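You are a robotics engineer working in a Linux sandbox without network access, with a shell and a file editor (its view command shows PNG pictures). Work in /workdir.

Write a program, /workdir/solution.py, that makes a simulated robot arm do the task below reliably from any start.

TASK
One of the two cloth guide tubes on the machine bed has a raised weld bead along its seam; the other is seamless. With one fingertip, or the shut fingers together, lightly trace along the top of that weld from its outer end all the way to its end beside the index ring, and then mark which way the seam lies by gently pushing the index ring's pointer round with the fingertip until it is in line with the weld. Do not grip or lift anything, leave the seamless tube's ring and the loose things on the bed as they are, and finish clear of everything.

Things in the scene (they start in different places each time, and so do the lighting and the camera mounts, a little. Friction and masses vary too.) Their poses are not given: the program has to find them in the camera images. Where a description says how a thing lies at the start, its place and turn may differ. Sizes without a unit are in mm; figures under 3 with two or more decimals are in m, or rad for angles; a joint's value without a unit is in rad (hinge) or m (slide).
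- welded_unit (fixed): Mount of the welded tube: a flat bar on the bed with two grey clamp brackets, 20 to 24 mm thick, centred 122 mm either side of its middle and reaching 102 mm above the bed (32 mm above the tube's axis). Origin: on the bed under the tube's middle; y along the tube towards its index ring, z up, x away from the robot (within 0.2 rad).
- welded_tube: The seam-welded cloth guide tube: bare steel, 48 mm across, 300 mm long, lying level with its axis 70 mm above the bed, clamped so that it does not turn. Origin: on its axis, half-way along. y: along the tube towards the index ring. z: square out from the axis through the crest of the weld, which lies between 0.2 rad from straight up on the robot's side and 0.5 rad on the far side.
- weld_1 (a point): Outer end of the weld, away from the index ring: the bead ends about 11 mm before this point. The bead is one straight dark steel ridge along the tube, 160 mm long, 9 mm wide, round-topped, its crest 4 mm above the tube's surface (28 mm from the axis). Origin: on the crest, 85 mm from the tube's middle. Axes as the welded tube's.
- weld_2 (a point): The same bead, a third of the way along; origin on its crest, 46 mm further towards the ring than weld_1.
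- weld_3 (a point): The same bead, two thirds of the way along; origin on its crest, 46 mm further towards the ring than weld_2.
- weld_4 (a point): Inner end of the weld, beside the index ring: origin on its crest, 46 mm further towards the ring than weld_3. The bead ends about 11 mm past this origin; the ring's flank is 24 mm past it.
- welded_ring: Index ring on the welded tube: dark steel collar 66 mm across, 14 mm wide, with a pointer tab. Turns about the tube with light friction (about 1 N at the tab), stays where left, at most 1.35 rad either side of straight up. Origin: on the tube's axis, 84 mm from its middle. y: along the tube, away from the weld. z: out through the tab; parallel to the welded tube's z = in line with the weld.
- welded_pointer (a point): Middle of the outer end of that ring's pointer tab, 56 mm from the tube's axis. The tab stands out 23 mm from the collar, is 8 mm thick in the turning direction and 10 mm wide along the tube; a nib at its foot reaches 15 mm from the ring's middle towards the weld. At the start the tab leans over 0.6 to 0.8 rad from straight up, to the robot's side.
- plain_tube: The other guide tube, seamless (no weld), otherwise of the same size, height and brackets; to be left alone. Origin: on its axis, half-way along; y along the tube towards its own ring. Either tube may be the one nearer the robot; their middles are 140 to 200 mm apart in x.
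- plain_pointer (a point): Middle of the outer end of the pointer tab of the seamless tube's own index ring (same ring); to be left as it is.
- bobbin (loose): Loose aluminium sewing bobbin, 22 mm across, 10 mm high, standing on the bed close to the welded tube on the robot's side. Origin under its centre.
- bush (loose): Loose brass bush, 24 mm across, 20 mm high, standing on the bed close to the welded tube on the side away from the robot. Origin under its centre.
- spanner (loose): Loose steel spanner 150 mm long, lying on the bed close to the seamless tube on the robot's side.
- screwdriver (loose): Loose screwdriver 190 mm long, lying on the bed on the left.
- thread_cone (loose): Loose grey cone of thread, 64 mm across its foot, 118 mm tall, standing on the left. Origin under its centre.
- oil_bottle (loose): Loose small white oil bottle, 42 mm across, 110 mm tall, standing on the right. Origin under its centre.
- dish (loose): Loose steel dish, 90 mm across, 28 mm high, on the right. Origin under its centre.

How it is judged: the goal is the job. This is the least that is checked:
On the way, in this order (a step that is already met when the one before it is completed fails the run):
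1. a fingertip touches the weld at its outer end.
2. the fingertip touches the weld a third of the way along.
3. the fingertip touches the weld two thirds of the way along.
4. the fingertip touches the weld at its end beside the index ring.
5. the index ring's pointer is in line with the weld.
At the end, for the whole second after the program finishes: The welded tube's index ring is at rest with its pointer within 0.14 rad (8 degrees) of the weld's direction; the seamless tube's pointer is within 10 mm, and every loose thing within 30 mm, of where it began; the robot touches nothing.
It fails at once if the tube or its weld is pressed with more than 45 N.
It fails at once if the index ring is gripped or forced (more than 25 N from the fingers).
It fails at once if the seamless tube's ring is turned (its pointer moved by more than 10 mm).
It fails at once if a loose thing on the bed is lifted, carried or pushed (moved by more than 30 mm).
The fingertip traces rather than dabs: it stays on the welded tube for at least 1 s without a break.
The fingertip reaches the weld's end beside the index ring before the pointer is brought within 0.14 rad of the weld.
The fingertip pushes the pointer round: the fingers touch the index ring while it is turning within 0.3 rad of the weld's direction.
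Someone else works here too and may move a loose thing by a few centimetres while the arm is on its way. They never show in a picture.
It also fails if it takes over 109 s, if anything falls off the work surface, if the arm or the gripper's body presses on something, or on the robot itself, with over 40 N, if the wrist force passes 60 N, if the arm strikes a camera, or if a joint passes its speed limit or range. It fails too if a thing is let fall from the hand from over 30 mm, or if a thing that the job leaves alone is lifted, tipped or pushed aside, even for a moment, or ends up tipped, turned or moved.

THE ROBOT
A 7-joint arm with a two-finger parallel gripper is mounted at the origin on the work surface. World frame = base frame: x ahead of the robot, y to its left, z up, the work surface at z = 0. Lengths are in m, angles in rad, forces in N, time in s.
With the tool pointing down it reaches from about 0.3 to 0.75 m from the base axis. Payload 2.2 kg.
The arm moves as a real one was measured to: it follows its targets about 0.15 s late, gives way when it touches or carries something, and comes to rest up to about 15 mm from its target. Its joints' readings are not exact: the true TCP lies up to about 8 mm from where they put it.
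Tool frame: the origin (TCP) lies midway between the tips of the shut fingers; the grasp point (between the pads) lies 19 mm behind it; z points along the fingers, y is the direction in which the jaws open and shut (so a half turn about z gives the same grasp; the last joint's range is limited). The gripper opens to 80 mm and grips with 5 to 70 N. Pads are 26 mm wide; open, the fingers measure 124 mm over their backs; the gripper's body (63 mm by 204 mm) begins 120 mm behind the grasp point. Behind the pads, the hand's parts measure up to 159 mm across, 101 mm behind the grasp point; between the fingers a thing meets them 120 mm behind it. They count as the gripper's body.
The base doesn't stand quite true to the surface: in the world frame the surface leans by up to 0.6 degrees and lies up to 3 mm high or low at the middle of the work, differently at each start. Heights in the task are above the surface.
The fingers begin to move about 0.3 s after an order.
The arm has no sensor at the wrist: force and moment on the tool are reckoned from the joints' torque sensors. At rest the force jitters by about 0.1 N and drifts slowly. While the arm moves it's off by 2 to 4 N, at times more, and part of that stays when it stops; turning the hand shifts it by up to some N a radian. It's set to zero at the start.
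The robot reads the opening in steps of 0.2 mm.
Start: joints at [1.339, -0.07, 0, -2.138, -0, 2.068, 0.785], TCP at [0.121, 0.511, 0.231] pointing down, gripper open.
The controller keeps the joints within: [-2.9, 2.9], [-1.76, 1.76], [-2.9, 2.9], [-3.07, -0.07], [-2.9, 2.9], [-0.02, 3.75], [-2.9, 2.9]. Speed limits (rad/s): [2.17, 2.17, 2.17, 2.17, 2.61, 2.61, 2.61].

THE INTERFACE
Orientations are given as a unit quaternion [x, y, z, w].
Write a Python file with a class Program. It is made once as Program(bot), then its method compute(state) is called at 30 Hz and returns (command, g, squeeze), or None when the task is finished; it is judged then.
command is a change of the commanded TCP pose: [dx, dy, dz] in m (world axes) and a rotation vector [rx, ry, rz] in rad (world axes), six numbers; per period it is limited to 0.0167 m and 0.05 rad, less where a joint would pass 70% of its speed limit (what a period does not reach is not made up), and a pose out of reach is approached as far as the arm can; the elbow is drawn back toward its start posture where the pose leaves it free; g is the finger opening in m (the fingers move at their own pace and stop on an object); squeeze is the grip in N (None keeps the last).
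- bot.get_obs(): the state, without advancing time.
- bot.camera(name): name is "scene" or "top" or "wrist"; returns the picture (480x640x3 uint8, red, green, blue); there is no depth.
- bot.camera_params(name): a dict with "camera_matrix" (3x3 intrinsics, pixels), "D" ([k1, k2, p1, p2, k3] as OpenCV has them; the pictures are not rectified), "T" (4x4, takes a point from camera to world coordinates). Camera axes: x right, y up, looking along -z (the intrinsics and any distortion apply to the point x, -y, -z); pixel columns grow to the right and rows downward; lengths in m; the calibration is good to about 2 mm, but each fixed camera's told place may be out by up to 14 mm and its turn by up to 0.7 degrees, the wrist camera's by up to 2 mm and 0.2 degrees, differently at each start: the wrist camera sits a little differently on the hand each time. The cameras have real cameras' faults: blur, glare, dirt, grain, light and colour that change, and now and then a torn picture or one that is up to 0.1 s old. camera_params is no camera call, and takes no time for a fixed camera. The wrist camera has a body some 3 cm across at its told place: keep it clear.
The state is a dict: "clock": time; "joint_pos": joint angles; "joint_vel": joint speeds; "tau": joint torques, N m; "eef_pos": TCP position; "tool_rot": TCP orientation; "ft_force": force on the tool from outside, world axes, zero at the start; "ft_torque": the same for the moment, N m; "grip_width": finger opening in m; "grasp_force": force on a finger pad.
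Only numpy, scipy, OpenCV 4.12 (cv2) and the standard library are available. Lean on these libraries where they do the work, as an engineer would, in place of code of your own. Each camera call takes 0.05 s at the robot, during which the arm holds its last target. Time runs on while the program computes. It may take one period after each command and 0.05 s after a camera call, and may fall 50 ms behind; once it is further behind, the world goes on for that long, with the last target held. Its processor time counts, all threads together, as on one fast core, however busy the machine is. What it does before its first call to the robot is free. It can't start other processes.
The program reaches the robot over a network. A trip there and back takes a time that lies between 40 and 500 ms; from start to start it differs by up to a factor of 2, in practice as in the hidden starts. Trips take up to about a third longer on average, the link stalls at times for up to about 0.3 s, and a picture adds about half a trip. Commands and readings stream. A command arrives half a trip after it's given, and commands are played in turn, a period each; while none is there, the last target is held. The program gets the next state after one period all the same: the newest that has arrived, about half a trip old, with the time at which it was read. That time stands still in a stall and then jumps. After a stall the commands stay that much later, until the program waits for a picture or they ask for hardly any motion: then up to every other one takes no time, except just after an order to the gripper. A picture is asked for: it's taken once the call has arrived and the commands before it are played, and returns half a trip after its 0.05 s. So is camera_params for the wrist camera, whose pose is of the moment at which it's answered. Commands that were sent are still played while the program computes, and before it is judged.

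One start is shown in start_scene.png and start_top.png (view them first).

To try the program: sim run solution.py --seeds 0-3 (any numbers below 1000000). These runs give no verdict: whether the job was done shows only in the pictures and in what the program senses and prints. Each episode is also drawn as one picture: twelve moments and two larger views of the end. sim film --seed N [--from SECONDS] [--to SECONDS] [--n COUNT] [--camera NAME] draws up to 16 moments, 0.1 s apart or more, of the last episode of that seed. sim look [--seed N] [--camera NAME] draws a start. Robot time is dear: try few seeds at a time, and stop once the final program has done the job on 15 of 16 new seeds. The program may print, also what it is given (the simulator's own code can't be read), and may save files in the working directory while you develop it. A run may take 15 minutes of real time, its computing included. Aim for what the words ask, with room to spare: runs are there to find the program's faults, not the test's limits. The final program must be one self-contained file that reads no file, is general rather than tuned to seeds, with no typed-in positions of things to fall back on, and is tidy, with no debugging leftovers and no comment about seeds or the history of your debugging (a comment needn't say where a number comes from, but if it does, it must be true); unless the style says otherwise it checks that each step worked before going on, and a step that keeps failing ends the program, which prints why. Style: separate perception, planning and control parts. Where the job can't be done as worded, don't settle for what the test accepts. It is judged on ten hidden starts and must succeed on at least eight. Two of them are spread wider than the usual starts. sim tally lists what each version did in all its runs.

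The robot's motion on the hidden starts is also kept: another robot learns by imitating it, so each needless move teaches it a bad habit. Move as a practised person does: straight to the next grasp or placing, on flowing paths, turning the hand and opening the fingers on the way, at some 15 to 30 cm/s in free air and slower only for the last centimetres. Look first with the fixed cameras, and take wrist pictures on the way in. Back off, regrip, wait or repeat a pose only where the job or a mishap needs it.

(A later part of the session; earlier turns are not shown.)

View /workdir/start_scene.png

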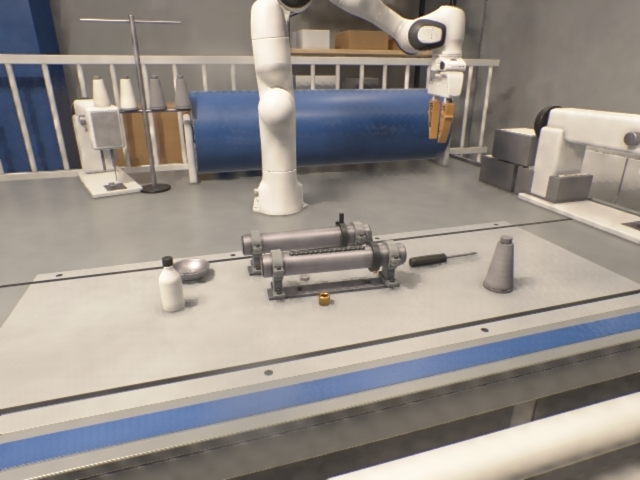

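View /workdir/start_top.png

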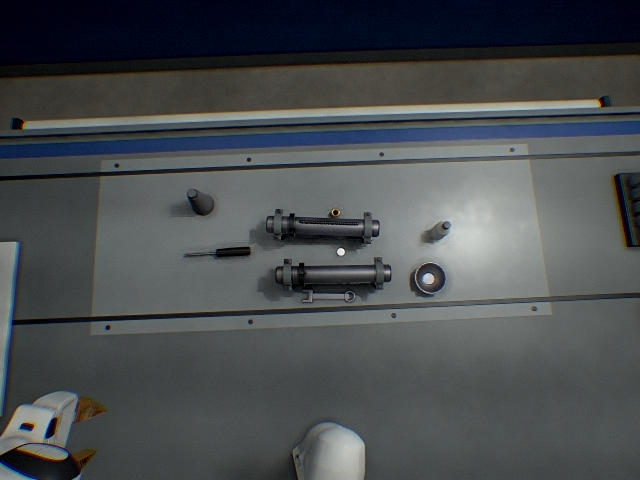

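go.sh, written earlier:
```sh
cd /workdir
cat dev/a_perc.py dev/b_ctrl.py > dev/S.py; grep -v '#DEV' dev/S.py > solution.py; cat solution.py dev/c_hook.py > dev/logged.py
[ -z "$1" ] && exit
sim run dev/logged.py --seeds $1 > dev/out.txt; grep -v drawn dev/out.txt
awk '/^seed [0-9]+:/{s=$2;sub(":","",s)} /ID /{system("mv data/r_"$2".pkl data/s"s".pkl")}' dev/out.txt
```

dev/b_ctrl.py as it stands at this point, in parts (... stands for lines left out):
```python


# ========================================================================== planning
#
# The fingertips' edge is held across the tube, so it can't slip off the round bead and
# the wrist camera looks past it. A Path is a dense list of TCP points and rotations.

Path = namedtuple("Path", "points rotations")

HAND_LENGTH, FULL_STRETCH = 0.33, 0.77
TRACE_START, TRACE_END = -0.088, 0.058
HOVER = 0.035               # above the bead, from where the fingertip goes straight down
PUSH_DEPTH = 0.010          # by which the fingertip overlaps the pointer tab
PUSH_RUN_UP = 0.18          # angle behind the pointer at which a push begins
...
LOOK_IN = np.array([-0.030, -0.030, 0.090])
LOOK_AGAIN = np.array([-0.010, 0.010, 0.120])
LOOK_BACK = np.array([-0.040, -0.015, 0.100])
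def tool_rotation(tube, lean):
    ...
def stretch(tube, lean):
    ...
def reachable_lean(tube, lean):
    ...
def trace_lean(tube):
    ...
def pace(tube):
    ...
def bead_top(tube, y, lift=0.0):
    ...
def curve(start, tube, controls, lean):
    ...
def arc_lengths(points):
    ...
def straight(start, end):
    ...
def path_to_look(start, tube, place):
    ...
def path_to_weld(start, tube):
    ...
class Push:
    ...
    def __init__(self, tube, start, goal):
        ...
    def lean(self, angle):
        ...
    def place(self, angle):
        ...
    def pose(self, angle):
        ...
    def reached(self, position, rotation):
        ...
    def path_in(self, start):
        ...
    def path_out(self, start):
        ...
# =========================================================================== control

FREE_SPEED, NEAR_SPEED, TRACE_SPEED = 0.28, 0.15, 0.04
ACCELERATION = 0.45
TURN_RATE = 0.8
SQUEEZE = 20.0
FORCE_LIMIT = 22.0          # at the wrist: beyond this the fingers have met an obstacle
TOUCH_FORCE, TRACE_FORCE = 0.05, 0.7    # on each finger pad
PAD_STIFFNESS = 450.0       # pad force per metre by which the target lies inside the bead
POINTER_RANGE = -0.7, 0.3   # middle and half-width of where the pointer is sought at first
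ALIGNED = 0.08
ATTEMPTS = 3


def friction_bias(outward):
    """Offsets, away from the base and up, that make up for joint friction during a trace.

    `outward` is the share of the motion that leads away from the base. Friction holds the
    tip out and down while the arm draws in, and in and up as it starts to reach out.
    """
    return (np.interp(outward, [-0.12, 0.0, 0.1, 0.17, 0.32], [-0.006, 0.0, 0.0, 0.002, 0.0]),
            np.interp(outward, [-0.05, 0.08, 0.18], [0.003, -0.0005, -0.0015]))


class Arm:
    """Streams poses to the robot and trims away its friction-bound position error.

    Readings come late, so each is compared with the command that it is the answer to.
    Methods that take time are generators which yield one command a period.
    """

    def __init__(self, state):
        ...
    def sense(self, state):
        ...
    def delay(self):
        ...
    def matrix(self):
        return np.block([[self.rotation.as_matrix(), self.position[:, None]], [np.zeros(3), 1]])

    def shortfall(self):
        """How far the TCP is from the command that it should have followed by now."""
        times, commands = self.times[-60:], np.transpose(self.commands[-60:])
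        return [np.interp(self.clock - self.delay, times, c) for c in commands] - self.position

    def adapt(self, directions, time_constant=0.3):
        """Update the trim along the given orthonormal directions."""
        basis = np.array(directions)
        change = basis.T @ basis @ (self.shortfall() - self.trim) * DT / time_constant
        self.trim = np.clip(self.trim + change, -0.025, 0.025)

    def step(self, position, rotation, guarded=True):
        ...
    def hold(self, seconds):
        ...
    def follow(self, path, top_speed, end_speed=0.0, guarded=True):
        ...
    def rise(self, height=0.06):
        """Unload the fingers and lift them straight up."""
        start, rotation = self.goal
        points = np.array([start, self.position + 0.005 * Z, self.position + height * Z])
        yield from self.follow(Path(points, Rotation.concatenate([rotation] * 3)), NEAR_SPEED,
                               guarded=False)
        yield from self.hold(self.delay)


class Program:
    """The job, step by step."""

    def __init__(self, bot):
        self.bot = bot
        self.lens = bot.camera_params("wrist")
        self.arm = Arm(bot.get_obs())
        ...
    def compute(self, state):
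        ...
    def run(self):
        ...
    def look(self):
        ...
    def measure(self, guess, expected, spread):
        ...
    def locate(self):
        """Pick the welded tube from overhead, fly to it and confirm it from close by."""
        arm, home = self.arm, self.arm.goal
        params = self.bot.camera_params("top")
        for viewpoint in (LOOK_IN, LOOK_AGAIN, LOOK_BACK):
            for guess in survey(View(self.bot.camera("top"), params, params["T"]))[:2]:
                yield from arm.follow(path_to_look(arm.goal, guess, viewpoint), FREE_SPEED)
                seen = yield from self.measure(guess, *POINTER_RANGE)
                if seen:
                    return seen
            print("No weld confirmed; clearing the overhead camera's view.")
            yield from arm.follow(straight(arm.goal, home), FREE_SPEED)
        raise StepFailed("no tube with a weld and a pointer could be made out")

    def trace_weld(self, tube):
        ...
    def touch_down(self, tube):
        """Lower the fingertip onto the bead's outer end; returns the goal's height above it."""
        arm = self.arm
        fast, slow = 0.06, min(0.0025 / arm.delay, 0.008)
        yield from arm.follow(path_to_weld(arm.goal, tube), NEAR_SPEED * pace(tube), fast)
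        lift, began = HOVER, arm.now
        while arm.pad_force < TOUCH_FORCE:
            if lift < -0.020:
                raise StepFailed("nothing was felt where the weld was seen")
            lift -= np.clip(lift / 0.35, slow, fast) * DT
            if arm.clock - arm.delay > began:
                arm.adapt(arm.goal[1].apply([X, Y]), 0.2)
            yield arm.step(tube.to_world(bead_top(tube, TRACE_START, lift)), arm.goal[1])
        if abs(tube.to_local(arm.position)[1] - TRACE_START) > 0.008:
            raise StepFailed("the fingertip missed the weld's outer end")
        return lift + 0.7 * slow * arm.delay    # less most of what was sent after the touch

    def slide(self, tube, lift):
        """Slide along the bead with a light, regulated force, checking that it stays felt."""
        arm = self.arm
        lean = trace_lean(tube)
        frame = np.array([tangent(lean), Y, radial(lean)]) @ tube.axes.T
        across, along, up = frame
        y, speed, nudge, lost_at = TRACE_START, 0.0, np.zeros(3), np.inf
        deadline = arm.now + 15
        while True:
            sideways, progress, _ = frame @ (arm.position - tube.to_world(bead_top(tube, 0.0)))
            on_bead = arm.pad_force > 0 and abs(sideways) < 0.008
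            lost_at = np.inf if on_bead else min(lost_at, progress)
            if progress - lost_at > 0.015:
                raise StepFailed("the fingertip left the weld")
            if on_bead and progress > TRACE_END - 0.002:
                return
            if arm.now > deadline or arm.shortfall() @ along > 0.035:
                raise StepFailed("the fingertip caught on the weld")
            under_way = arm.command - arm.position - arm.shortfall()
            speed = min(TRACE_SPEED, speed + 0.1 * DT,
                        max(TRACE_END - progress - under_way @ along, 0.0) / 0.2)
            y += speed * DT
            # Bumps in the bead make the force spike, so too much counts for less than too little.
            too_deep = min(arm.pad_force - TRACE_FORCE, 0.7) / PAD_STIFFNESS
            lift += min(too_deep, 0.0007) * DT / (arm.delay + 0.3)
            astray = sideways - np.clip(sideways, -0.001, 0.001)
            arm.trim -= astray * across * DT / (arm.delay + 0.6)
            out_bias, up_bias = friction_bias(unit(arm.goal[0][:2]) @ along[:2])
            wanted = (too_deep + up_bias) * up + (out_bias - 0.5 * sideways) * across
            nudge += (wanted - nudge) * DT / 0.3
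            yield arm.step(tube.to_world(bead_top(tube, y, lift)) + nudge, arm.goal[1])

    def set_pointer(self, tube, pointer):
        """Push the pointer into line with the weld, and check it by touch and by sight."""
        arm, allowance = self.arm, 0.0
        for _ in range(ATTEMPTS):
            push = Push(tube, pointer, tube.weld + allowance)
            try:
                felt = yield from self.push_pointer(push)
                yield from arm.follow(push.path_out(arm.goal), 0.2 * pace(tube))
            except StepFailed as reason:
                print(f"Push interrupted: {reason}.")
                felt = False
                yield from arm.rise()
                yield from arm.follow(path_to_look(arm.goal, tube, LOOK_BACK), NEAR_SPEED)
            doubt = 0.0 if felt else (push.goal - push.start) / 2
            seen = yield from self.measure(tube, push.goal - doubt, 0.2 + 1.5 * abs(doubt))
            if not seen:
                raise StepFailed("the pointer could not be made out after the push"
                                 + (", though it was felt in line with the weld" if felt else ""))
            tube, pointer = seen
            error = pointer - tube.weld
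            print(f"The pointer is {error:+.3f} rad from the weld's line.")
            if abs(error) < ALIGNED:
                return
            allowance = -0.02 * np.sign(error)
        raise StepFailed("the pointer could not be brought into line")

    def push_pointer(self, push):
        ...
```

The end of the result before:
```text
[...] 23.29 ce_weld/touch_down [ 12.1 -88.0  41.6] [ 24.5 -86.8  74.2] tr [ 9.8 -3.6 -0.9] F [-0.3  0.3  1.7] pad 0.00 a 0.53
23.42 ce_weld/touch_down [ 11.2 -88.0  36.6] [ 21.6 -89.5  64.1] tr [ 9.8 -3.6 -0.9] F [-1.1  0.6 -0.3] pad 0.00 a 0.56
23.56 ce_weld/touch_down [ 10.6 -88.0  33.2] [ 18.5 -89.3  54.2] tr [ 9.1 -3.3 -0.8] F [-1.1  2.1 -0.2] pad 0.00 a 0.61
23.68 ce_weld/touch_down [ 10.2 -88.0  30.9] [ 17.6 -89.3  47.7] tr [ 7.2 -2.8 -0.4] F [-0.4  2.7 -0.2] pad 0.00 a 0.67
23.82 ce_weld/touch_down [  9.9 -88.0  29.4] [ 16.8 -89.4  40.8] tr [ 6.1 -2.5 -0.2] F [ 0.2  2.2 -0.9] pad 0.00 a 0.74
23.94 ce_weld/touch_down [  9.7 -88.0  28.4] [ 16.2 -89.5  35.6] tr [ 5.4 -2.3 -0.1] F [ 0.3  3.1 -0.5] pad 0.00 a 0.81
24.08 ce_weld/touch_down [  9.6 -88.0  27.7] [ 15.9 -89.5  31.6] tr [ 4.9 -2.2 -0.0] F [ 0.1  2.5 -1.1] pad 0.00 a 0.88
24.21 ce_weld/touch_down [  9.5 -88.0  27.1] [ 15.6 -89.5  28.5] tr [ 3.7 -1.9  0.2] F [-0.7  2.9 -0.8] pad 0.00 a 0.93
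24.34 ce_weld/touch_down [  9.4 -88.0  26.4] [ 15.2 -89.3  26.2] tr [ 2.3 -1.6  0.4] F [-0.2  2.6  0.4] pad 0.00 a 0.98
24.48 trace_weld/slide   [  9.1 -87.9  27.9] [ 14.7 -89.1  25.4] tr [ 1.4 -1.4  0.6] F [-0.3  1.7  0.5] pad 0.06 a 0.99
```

```bash
cd /workdir; python3 - <<'E'
def rep(a,b):
    global s
    assert s.count(a)==1,a
    s=s.replace(a,b)
def cut(a,b,new=''):
    global s
    i=s.index(a);j=s.index(b,i);s=s[:i]+new+s[j:]
s=open('dev/b_ctrl.py').read()
cut("def friction_bias","class Arm:")
rep("class Program:",'''class ContactKeeper:
    """Offsets the goal so that a sliding fingertip stays centred and lightly on the bead."""

    def __init__(self, arm, frame):
        self.arm, (self.across, self.along, self.up) = arm, frame
        self.lift, self.relief, self.nudge = 0.0, 0.0, np.zeros(3)

    def offset(self, sideways):
        arm, force = self.arm, self.arm.pad_force
        # Bumps in the bead make the force spike, so too much counts for less than too little.
        too_deep = np.interp(force, [0.0, 0.4, TRACE_FORCE, 1.5], [-0.0025, -0.001, 0.0, 0.0015])
        self.lift += min(too_deep, 0.0007) * DT / (arm.delay + 0.3)
        astray = sideways - np.clip(sideways, -0.001, 0.001)
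        arm.trim -= astray * self.across * DT / (arm.delay + 0.6)

        # Joint friction holds the tip out and down while the arm draws in, and in and up
        # as it starts to reach out. The tip is only eased up once it is felt to press.
        outward = unit(arm.goal[0][:2]) @ self.along[:2]
        pressing = np.sign(force - np.clip(force, 0.3, 1.0))
        self.relief = np.clip(self.relief + pressing * DT / 0.25, 0, 1)
        out = np.interp(outward, [-0.12, 0.0, 0.1, 0.17, 0.32], [-0.006, 0.0, 0.0, 0.002, 0.0])
        up = np.interp(outward, [-0.05, 0.08, 0.18], [0.003 * self.relief, 0.0, -0.001])
        wanted = (too_deep + up) * self.up + (out - 0.5 * sideways) * self.across
        self.nudge += (wanted - self.nudge) * DT / 0.25
        return self.lift * self.up + self.nudge


class Program:''')
cut("        across, along, up = frame","        deadline",'''        along, keeper = frame[1], ContactKeeper(arm, frame)
        y, speed, lost_at = TRACE_START, 0.0, np.inf
''')
cut("            under_way = arm.command","\n    def set_pointer",'''            left = TRACE_END - tube.to_local(arm.destination())[1]
            cruise = TRACE_SPEED * np.interp(arm.pad_force, [0.05, 0.3], [0.2, 1.0])
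            speed = min(np.clip(cruise, speed - 0.2 * DT, speed + 0.1 * DT), max(left, 0.0) / 0.2)
            y += speed * DT
            goal = tube.to_world(bead_top(tube, y, lift)) + keeper.offset(sideways)
            yield arm.step(goal, arm.goal[1])
''')
rep("    def adapt(",'''    def destination(self):
        """Where the TCP will be once it has followed all the commands sent so far."""
        return self.command - self.shortfall()

    def adapt(''')
rep("self.position + 0.005 * Z, self.position + height * Z])","self.destination() + 0.01 * Z, self.destination() + height * Z])")
cut("            lift -= np.clip(lift","            yield arm.step(tube.to_world(bead_top(tube, TRACE_START",'''            gap = lift
            if arm.clock - arm.delay > began:
                arm.adapt(arm.goal[1].apply([X, Y]), 0.2)
                gap += max((arm.goal[0] - arm.destination()) @ arm.goal[1].apply(Z) - 0.002, 0.0)
            lift -= np.clip(gap / 0.35, slow, fast) * DT
''')
rep("lift + 0.7 * slow * arm.delay    # less most of","lift + 0.5 * slow * arm.delay    # less half of")
rep("0.05, 0.7    #","0.05, 0.8    #")
cut("PAD_STIFFNESS","POINTER_RANGE")
rep("            allowance = -0.02 * np.sign(error)\n","            fell_short = felt and push.sense * error < 0\n            allowance = 0.05 * push.sense if fell_short else 0.0\n")
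rep("held across the tube, so it can't slip off the round bead and\n# the wrist camera looks past it. A Path is a dense list","held across the tube, so it doesn't slip off the round bead and\n# the wrist camera looks past it. A Path is a list")
open('dev/b_ctrl.py','w').write(s)
E
sed -i '/siegelslopes/d' dev/a_perc.py
bash dev/go.sh 12,27,94,127,22,1 && python3 dev/pl.py 12 27 94 127 22 1
```

View /workdir/dev/m.png

```text
seed 12: ran (23.27 s, 0.37 s of it while the program computed)
  peaks (forces smoothed over 0.04 s; joint_speed as a share of its limit): {'wrist_N': 6.65, 'joint_speed': 0.37}
  printed:
    The pointer is +0.004 rad from the weld's line.
    Done: weld traced and pointer set.
    ID 75685
seed 27: ran (23.35 s, 0.48 s of it while the program computed)
  peaks (forces smoothed over 0.04 s; joint_speed as a share of its limit): {'wrist_N': 7.45, 'joint_speed': 0.4}
  printed:
    The pointer is -0.006 rad from the weld's line.
    Done: weld traced and pointer set.
    ID 64788
seed 94: ran (22.63 s, 0.34 s of it while the program computed)
  peaks (forces smoothed over 0.04 s; joint_speed as a share of its limit): {'wrist_N': 8.28, 'joint_speed': 0.37}
  printed:
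    The pointer is +0.039 rad from the weld's line.
    Done: weld traced and pointer set.
    ID 82140
seed 127: ran (19.69 s, 0.38 s of it while the program computed)
  peaks (forces smoothed over 0.04 s; joint_speed as a share of its limit): {'wrist_N': 7.55, 'joint_speed': 0.33}
  printed:
    The pointer is +0.005 rad from the weld's line.
    Done: weld traced and pointer set.
    ID 81564
seed 22: ran (19.92 s, 0.31 s of it while the program computed)
  peaks (forces smoothed over 0.04 s; joint_speed as a share of its limit): {'wrist_N': 7.14, 'joint_speed': 0.32}
  printed:
    The pointer is -0.004 rad from the weld's line.
    Done: weld traced and pointer set.
    ID 43127
seed 1: ran (19.33 s, 0.45 s of it while the program computed)
  peaks (forces smoothed over 0.04 s; joint_speed as a share of its limit): {'wrist_N': 7.29, 'joint_speed': 0.3}
  printed:
    The pointer is -0.015 rad from the weld's line.
    Done: weld traced and pointer set.
    ID 62991
6 run
  12 T 21.1 dl 0.47 x 0.69 w +0.37 p0 -0.80 | y -88..65 lat -1.3 +3.9 up -1.9 on 1.00 pad 0.8/3.3 | touch-p0 -0.038 y 86 pad 0.7 amax-w -0.010 dw -0.009 err +0.004 pics 3 graze 0 minpad 0.01
  27 T 21.3 dl 0.44 x 0.70 w +0.46 p0 -0.71 | y -88..61 lat -3.9 +4.4 up -0.2 on 1.00 pad 0.9/4.0 | touch-p0 -0.018 y 87 pad 0.8 amax-w -0.006 dw +0.006 err -0.006 pics 3 graze 0 minpad 0.03
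  94 T 20.4 dl 0.49 x 0.65 w +0.43 p0 -0.72 | y -88..60 lat -2.4 +2.6 up -0.6 on 1.00 pad 0.8/4.2 | touch-p0 -0.037 y 83 pad 0.6 amax-w -0.009 dw -0.004 err +0.039 pics 3 graze 0 minpad 0.33
 127 T 17.6 dl 0.46 x 0.60 w -0.19 p0 -0.64 | y -86..60 lat -1.3 +1.6 up +0.3 on 1.00 pad 0.9/4.3 | touch-p0 +0.039 y 81 pad 0.6 amax-w -0.013 dw -0.015 err +0.005 pics 3 graze 0 minpad 0.53
  22 T 18.0 dl 0.39 x 0.70 w +0.17 p0 -0.69 | y -88..65 lat -1.9 +3.1 up +0.5 on 1.00 pad 0.8/3.7 | touch-p0 +0.006 y 86 pad 0.7 amax-w -0.008 dw +0.024 err -0.004 pics 3 graze 0 minpad 0.29
   1 T 17.4 dl 0.39 x 0.71 w -0.21 p0 -0.66 | y -88..61 lat +0.4 +3.3 up -0.2 on 1.00 pad 0.9/4.7 | touch-p0 -0.000 y 86 pad 0.8 amax-w -0.009 dw +0.000 err -0.015 pics 3 graze 0 minpad 0.44
12 [0.6  0.76 0.48 0.6  0.76 0.33] stall 0.53 q4 -2.41 -1.1 top err [ 4.  8. -8.]
27 [0.59 0.83 0.44 0.59 0.86 0.44] stall 0.46 q4 -2.42 -0.92 top err [18. -4. -6.]
94 [0.6  0.84 0.49 0.6  0.83 0.37] stall 0.63 q4 -2.39 -1.29 top err [  3. -12.  -4.]
127 [0.6  0.82 0.47 0.6  0.87 0.35] stall 0.48 q4 -2.5 -1.88 top err [-5. 12. -1.]
22 [0.6  0.9  0.39 0.6  0.87 0.48] stall 0.38 q4 -2.32 -1.46 top err [-2. -7. -1.]
1 [0.6  0.76 0.6  0.6  0.82 0.52] stall 0.40 q4 -2.32 -1.43 top err [-20.  15.  -3.]
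```

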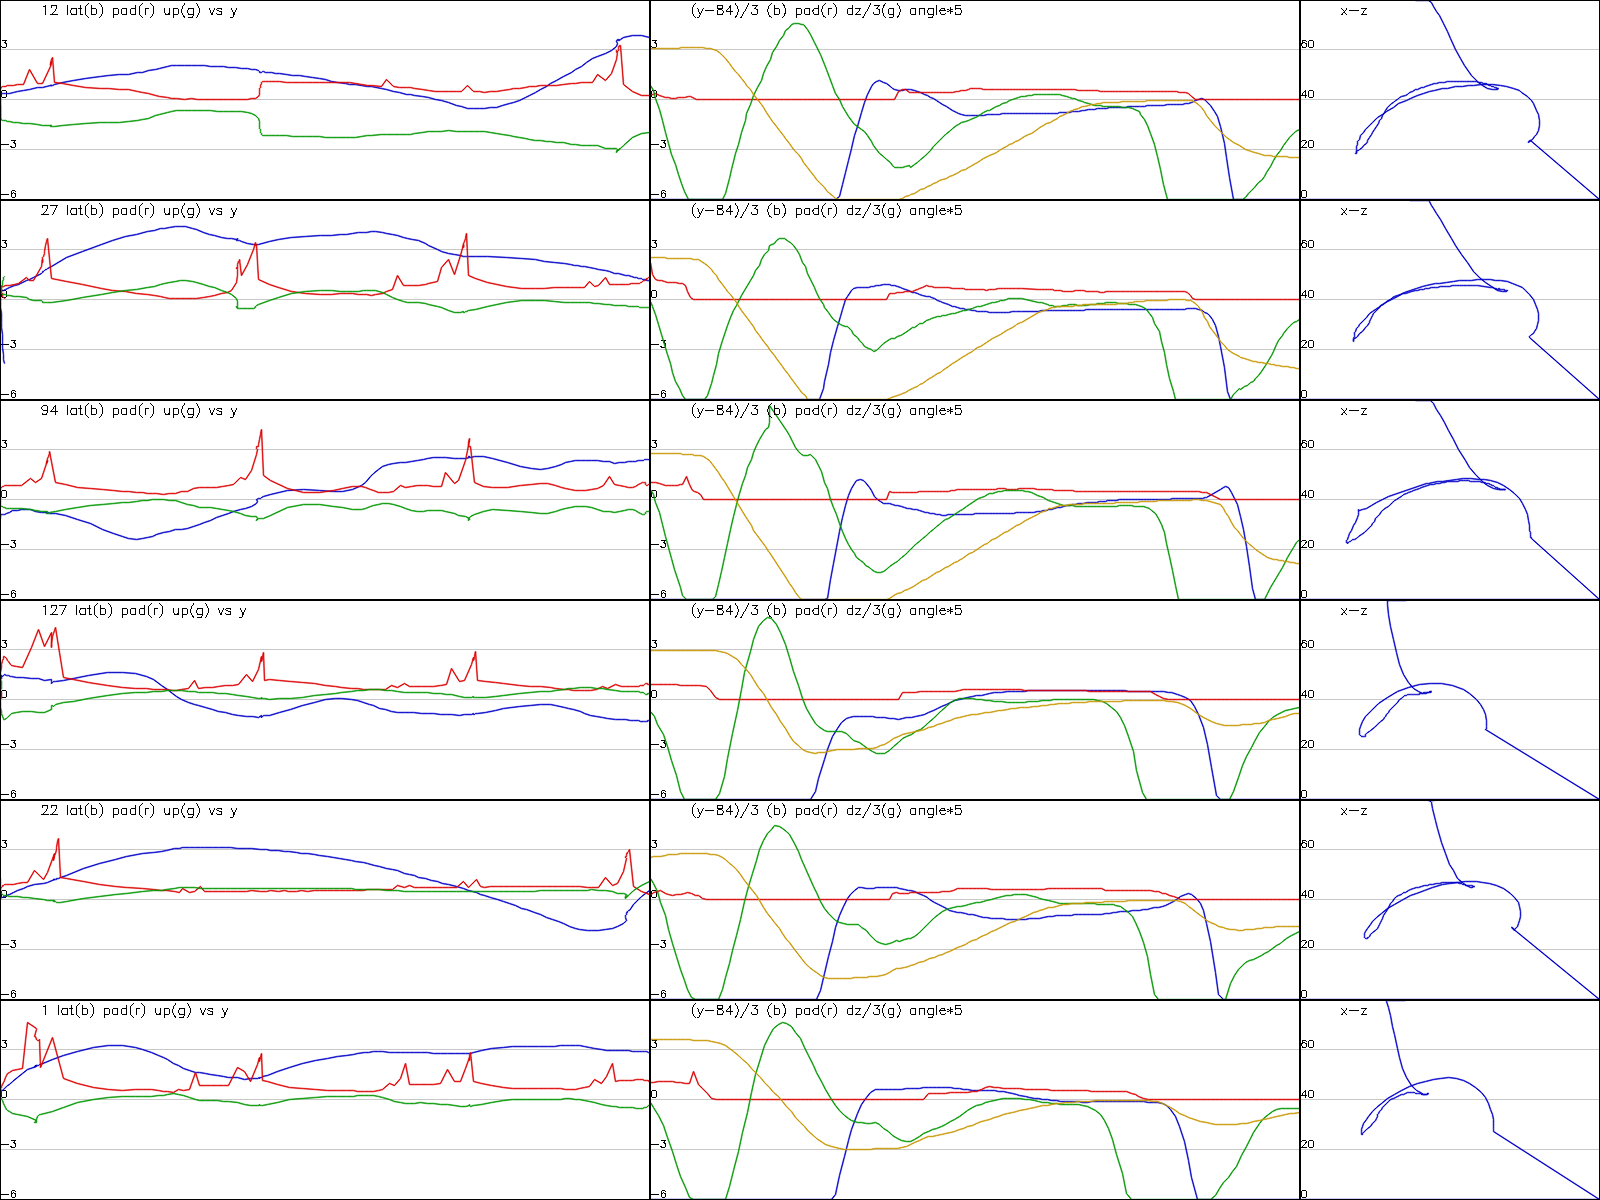

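```bash
cd /workdir; python3 - <<'E'
def rep(a,b):
    global s
    assert s.count(a)==1,a
    s=s.replace(a,b)
s=open('dev/b_ctrl.py').read()
rep('''    def __init__(self, arm, frame):
        self.arm, (self.across, self.along, self.up) = arm, frame
''','''    def __init__(self, arm, frame, reach):
        self.arm, (self.across, self.along, self.up) = arm, frame
        # A stretched arm rises readily and is slow to come down again.
        self.easing = np.interp(reach, [0.66, 0.76], [1.0, 0.25])
''')
rep("        self.lift += min(too_deep, 0.0007) * DT","        too_deep = min(too_deep, self.easing * too_deep)\n        self.lift += min(too_deep, 0.0007) * DT")
rep("DT / 0.25, 0, 1)","DT / 0.25, 0, self.easing)")
rep("ContactKeeper(arm, frame)","ContactKeeper(arm, frame, stretch(tube, lean))")
open('dev/b_ctrl.py','w').write(s)
E
bash dev/go.sh 12,27,13 | grep -v -e ID -e printed && python3 dev/pl.py 12 27 13
```

```text
seed 12: ran (22.39 s, 0.33 s of it while the program computed)
  peaks (forces smoothed over 0.04 s; joint_speed as a share of its limit): {'wrist_N': 4.89, 'joint_speed': 0.38}
    The pointer is -0.017 rad from the weld's line.
    Done: weld traced and pointer set.
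seed 27: ran (22.41 s, 0.37 s of it while the program computed)
  peaks (forces smoothed over 0.04 s; joint_speed as a share of its limit): {'wrist_N': 6.9, 'joint_speed': 0.4}
    The pointer is -0.020 rad from the weld's line.
    Done: weld traced and pointer set.
seed 13: ran (21.83 s, 0.33 s of it while the program computed)
  peaks (forces smoothed over 0.04 s; joint_speed as a share of its limit): {'wrist_N': 5.52, 'joint_speed': 0.34}
    The pointer is +0.021 rad from the weld's line.
    Done: weld traced and pointer set.
3 run
  12 T 20.3 dl 0.47 x 0.69 w +0.37 p0 -0.80 | y -88..60 lat -1.3 +4.3 up -1.6 on 1.00 pad 0.7/2.5 | touch-p0 -0.047 y 86 pad 0.7 amax-w -0.010 dw -0.003 err -0.017 pics 3 graze 0 minpad 0.35
  27 T 20.3 dl 0.44 x 0.70 w +0.45 p0 -0.72 | y -88..60 lat -4.0 +4.1 up -0.1 on 1.00 pad 0.9/3.7 | touch-p0 -0.005 y 87 pad 0.7 amax-w -0.013 dw +0.010 err -0.020 pics 3 graze 0 minpad 0.70
  13 T 19.9 dl 0.42 x 0.70 w +0.47 p0 -0.73 | y -88..59 lat -1.5 +4.7 up -1.5 on 1.00 pad 0.9/3.0 | touch-p0 -0.046 y 84 pad 0.8 amax-w -0.007 dw -0.011 err +0.021 pics 3 graze 0 minpad 0.57
12 [0.6  0.76 0.48 0.6  0.78 0.37] stall 0.53 q4 -2.41 -1.1 top err [ 4.  8. -8.]
27 [0.59 0.81 0.43 0.59 0.82 0.44] stall 0.51 q4 -2.42 -0.92 top err [18. -4. -6.]
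13 [0.6  0.76 0.54 0.6  0.81 0.23] stall 0.41 q4 -2.31 -1.1 top err [18.  1. -5.]
```

```bash
cd /workdir; awk 'length>100{print "long "FNR}' solution.py; grep -n -i -e dev -e seed -e pickle solution.py; md5sum solution.py; sim run solution.py --seeds 5000-5007
```

```text
f8fde4c5b94b562452623dc68080c7bf  solution.py
seed 5000: ran (20.9 s, 0.27 s of it while the program computed)
  peaks (forces smoothed over 0.04 s; joint_speed as a share of its limit): {'wrist_N': 6.49, 'joint_speed': 0.33}
  printed:
    The pointer is -0.008 rad from the weld's line.
    Done: weld traced and pointer set.
seed 5001: ran (20.59 s, 0.38 s of it while the program computed)
  peaks (forces smoothed over 0.04 s; joint_speed as a share of its limit): {'wrist_N': 8.06, 'joint_speed': 0.43}
  printed:
    The pointer is -0.013 rad from the weld's line.
    Done: weld traced and pointer set.
seed 5002: ran (20.57 s, 0.37 s of it while the program computed)
  peaks (forces smoothed over 0.04 s; joint_speed as a share of its limit): {'wrist_N': 7.17, 'joint_speed': 0.48}
  printed:
    The pointer is +0.006 rad from the weld's line.
    Done: weld traced and pointer set.
seed 5003: ran (20.85 s, 0.32 s of it while the program computed)
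  peaks (forces smoothed over 0.04 s; joint_speed as a share of its limit): {'wrist_N': 12.18, 'joint_speed': 0.29}
  printed:
    The pointer is -0.009 rad from the weld's line.
    Done: weld traced and pointer set.
seed 5004: ran (20.64 s, 0.33 s of it while the program computed)
  peaks (forces smoothed over 0.04 s; joint_speed as a share of its limit): {'wrist_N': 7.83, 'joint_speed': 0.36}
  printed:
    The pointer is +0.016 rad from the weld's line.
    Done: weld traced and pointer set.
seed 5005: ran (20.79 s, 0.26 s of it while the program computed)
  peaks (forces smoothed over 0.04 s; joint_speed as a share of its limit): {'wrist_N': 6.27, 'joint_speed': 0.42}
  printed:
    The pointer is +0.009 rad from the weld's line.
    Done: weld traced and pointer set.
seed 5006: ran (19.69 s, 0.33 s of it while the program computed)
  peaks (forces smoothed over 0.04 s; joint_speed as a share of its limit): {'wrist_N': 8.78, 'joint_speed': 0.35}
  printed:
    The pointer is +0.030 rad from the weld's line.
    Done: weld traced and pointer set.
seed 5007: ran (22.51 s, 0.33 s of it while the program computed)
  peaks (forces smoothed over 0.04 s; joint_speed as a share of its limit): {'wrist_N': 7.16, 'joint_speed': 0.45}
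  printed:
    The pointer is -0.013 rad from the weld's line.
    Done: weld traced and pointer set.
seed 5000 drawn, picture: /workdir/pics/film_59_5000.png
seed 5001 drawn, picture: /workdir/pics/film_59_5001.png
seed 5002 drawn, picture: /workdir/pics/film_59_5002.png
seed 5003 drawn, picture: /workdir/pics/film_59_5003.png
seed 5004 drawn, picture: /workdir/pics/film_59_5004.png
seed 5005 drawn, picture: /workdir/pics/film_59_5005.png
seed 5006 drawn, picture: /workdir/pics/film_59_5006.png
seed 5007 drawn, picture: /workdir/pics/film_59_5007.png
8 run
```

View /workdir/pics/film_59_5003.png

```bash
cd /workdir; sim run solution.py --seeds 5008-5015 | grep -v -e drawn -e printed; python3 - <<'E'
import cv2,glob,numpy as np
I=[cv2.imread(glob.glob(f'/workdir/pics/film_*_{s}.png')[0]) for s in range(5000,5016)]
W=[cv2.putText(i[695:975,:600].copy(),str(5000+n),(5,270),0,.6,(0,0,255),2) for n,i in enumerate(I)]+[np.zeros((280,600,3),np.uint8)]*2
cv2.imwrite('/workdir/dev/m.png',np.vstack([np.hstack(W[i:i+3]) for i in range(0,18,3)]))
E
sim tally | tail -8
```

View /workdir/dev/m.png

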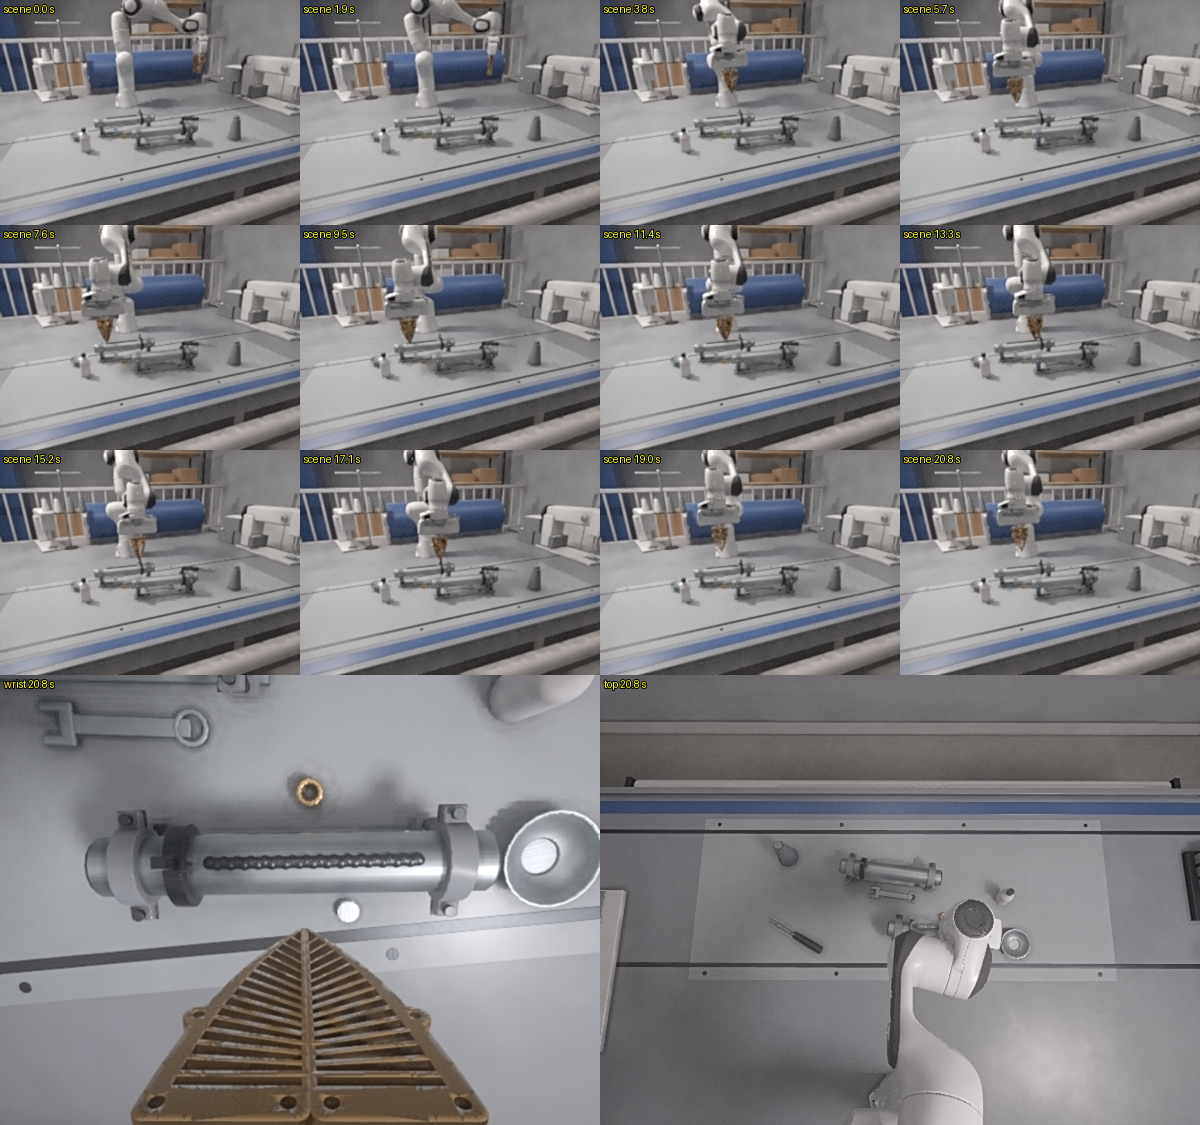

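```text
seed 5008: ran (21.01 s, 0.38 s of it while the program computed)
  peaks (forces smoothed over 0.04 s; joint_speed as a share of its limit): {'wrist_N': 5.59, 'joint_speed': 0.43}
    The pointer is -0.004 rad from the weld's line.
    Done: weld traced and pointer set.
seed 5009: ran (20.17 s, 0.24 s of it while the program computed)
  peaks (forces smoothed over 0.04 s; joint_speed as a share of its limit): {'wrist_N': 6.69, 'joint_speed': 0.33}
    The pointer is +0.027 rad from the weld's line.
    Done: weld traced and pointer set.
seed 5010: ran (19.42 s, 0.26 s of it while the program computed)
  peaks (forces smoothed over 0.04 s; joint_speed as a share of its limit): {'wrist_N': 8.38, 'joint_speed': 0.34}
    The pointer is +0.021 rad from the weld's line.
    Done: weld traced and pointer set.
seed 5011: ran (20.98 s, 0.35 s of it while the program computed)
  peaks (forces smoothed over 0.04 s; joint_speed as a share of its limit): {'wrist_N': 6.91, 'joint_speed': 0.48}
    The pointer is -0.037 rad from the weld's line.
    Done: weld traced and pointer set.
seed 5012: ran (18.88 s, 0.31 s of it while the program computed)
  peaks (forces smoothed over 0.04 s; joint_speed as a share of its limit): {'wrist_N': 10.7, 'joint_speed': 0.25}
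    The pointer is -0.005 rad from the weld's line.
    Done: weld traced and pointer set.
seed 5013: ran (19.88 s, 0.33 s of it while the program computed)
  peaks (forces smoothed over 0.04 s; joint_speed as a share of its limit): {'wrist_N': 7.75, 'joint_speed': 0.34}
    The pointer is -0.003 rad from the weld's line.
    Done: weld traced and pointer set.
seed 5014: ran (20.93 s, 0.32 s of it while the program computed)
  peaks (forces smoothed over 0.04 s; joint_speed as a share of its limit): {'wrist_N': 8.17, 'joint_speed': 0.45}
    The pointer is -0.013 rad from the weld's line.
    Done: weld traced and pointer set.
seed 5015: ran (20.76 s, 0.33 s of it while the program computed)
  peaks (forces smoothed over 0.04 s; joint_speed as a share of its limit): {'wrist_N': 6.99, 'joint_speed': 0.32}
    The pointer is +0.016 rad from the weld's line.
    Done: weld traced and pointer set.
8 run
version 8, dev/logged.py: 8 runs, on seeds 7,10,27,94,98,127,168,178; peak wrist force 8 N, highest fall 0 mm, largest shift of a thing to be left alone 0 mm
version 9, dev/logged.py: 6 runs, on seeds 7,27,33,55,94,127; peak wrist force 6 N, highest fall 0 mm, largest shift of a thing to be left alone 0 mm
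version 10, dev/fault.py: 2 runs, on seeds 12-13; peak wrist force 5 N, highest fall 0 mm, largest shift of a thing to be left alone 0 mm
version 11, dev/logged.py: 1 runs, on seeds 12; peak wrist force 5 N, highest fall 0 mm, largest shift of a thing to be left alone 0 mm
version 12, dev/fault2.py: 1 runs, on seeds 12; peak wrist force 2 N, highest fall 0 mm, largest shift of a thing to be left alone 0 mm
version 13, dev/logged.py: 6 runs, on seeds 1,12,22,27,94,127; peak wrist force 8 N, highest fall 0 mm, largest shift of a thing to be left alone 0 mm
version 14, dev/logged.py: 3 runs, on seeds 12-13,27; peak wrist force 7 N, highest fall 0 mm, largest shift of a thing to be left alone 0 mm
version 15, solution.py as it stands: 16 runs, on seeds 5000-5015; peak wrist force 12 N, highest fall 0 mm, largest shift of a thing to be left alone 0 mm
```

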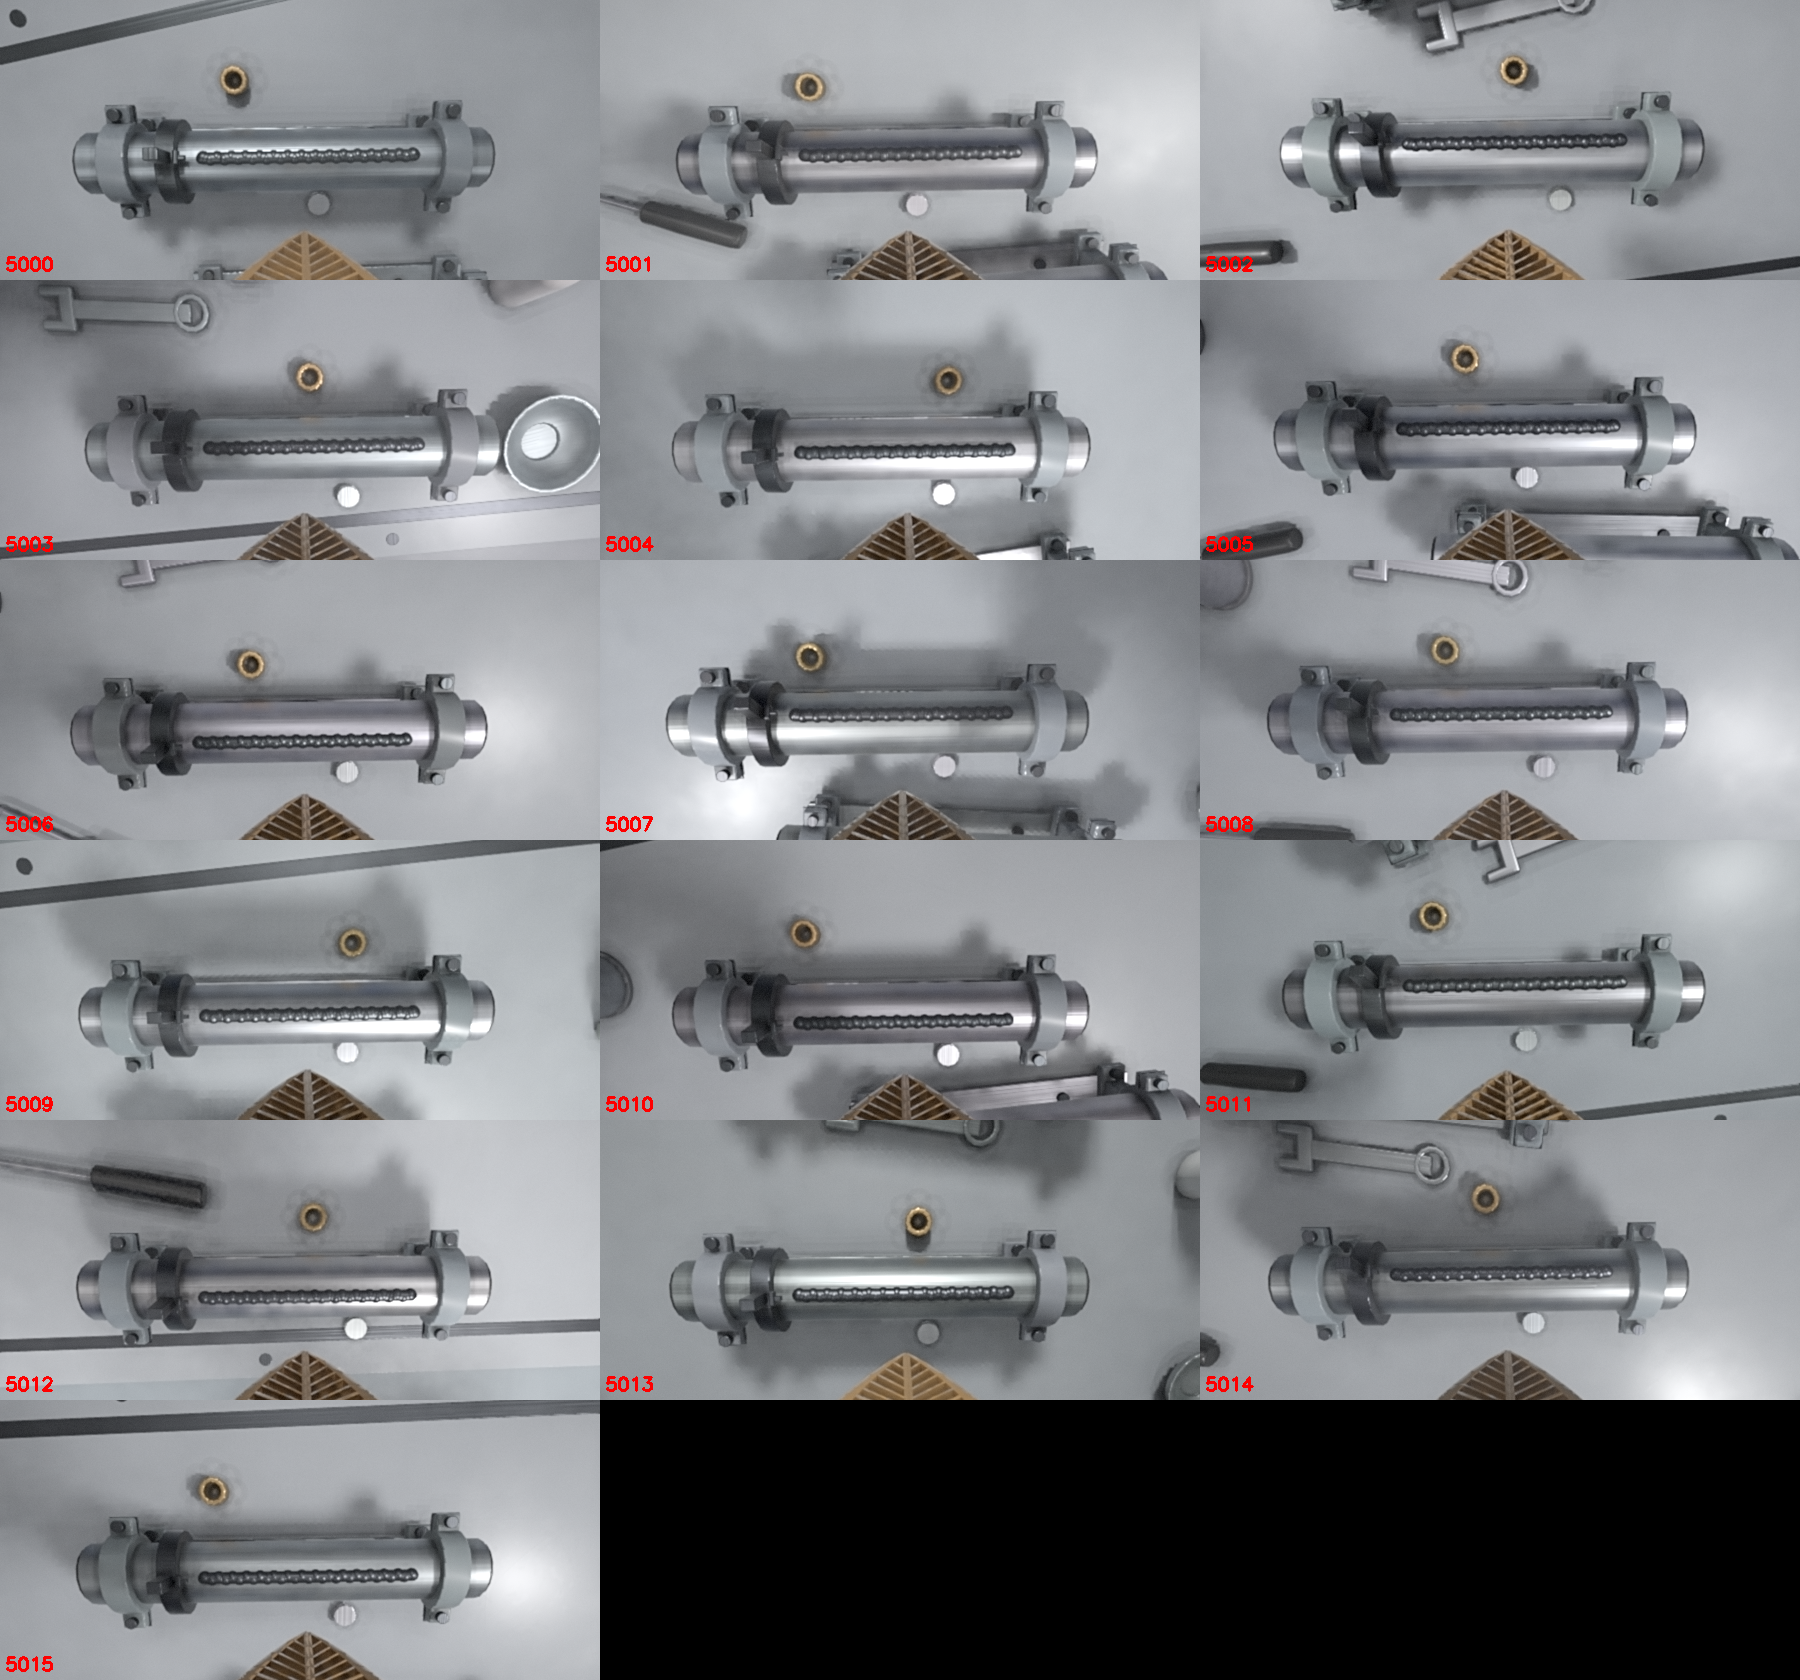

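```bash
cd /workdir; sim tally; md5sum solution.py
```

```text
versions 1-3: 7 runs
version 4, dev/logged.py: 1 runs, on seeds 2; peak wrist force 7 N, highest fall 0 mm, largest shift of a thing to be left alone 0 mm
version 5, dev/logged.py: 4 runs, on seeds 1-4; peak wrist force 9 N, highest fall 0 mm, largest shift of a thing to be left alone 0 mm
version 6, dev/logged.py: 6 runs, on seeds 0-5; peak wrist force 14 N, highest fall 0 mm, largest shift of a thing to be left alone 0 mm
version 7, dev/logged.py: 6 runs, on seeds 6-11; peak wrist force 8 N, highest fall 0 mm, largest shift of a thing to be left alone 0 mm
version 8, dev/logged.py: 8 runs, on seeds 7,10,27,94,98,127,168,178; peak wrist force 8 N, highest fall 0 mm, largest shift of a thing to be left alone 0 mm
version 9, dev/logged.py: 6 runs, on seeds 7,27,33,55,94,127; peak wrist force 6 N, highest fall 0 mm, largest shift of a thing to be left alone 0 mm
version 10, dev/fault.py: 2 runs, on seeds 12-13; peak wrist force 5 N, highest fall 0 mm, largest shift of a thing to be left alone 0 mm
version 11, dev/logged.py: 1 runs, on seeds 12; peak wrist force 5 N, highest fall 0 mm, largest shift of a thing to be left alone 0 mm
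version 12, dev/fault2.py: 1 runs, on seeds 12; peak wrist force 2 N, highest fall 0 mm, largest shift of a thing to be left alone 0 mm
version 13, dev/logged.py: 6 runs, on seeds 1,12,22,27,94,127; peak wrist force 8 N, highest fall 0 mm, largest shift of a thing to be left alone 0 mm
version 14, dev/logged.py: 3 runs, on seeds 12-13,27; peak wrist force 7 N, highest fall 0 mm, largest shift of a thing to be left alone 0 mm
version 15, solution.py as it stands: 16 runs, on seeds 5000-5015; peak wrist force 12 N, highest fall 0 mm, largest shift of a thing to be left alone 0 mm
f8fde4c5b94b562452623dc68080c7bf  solution.py
```

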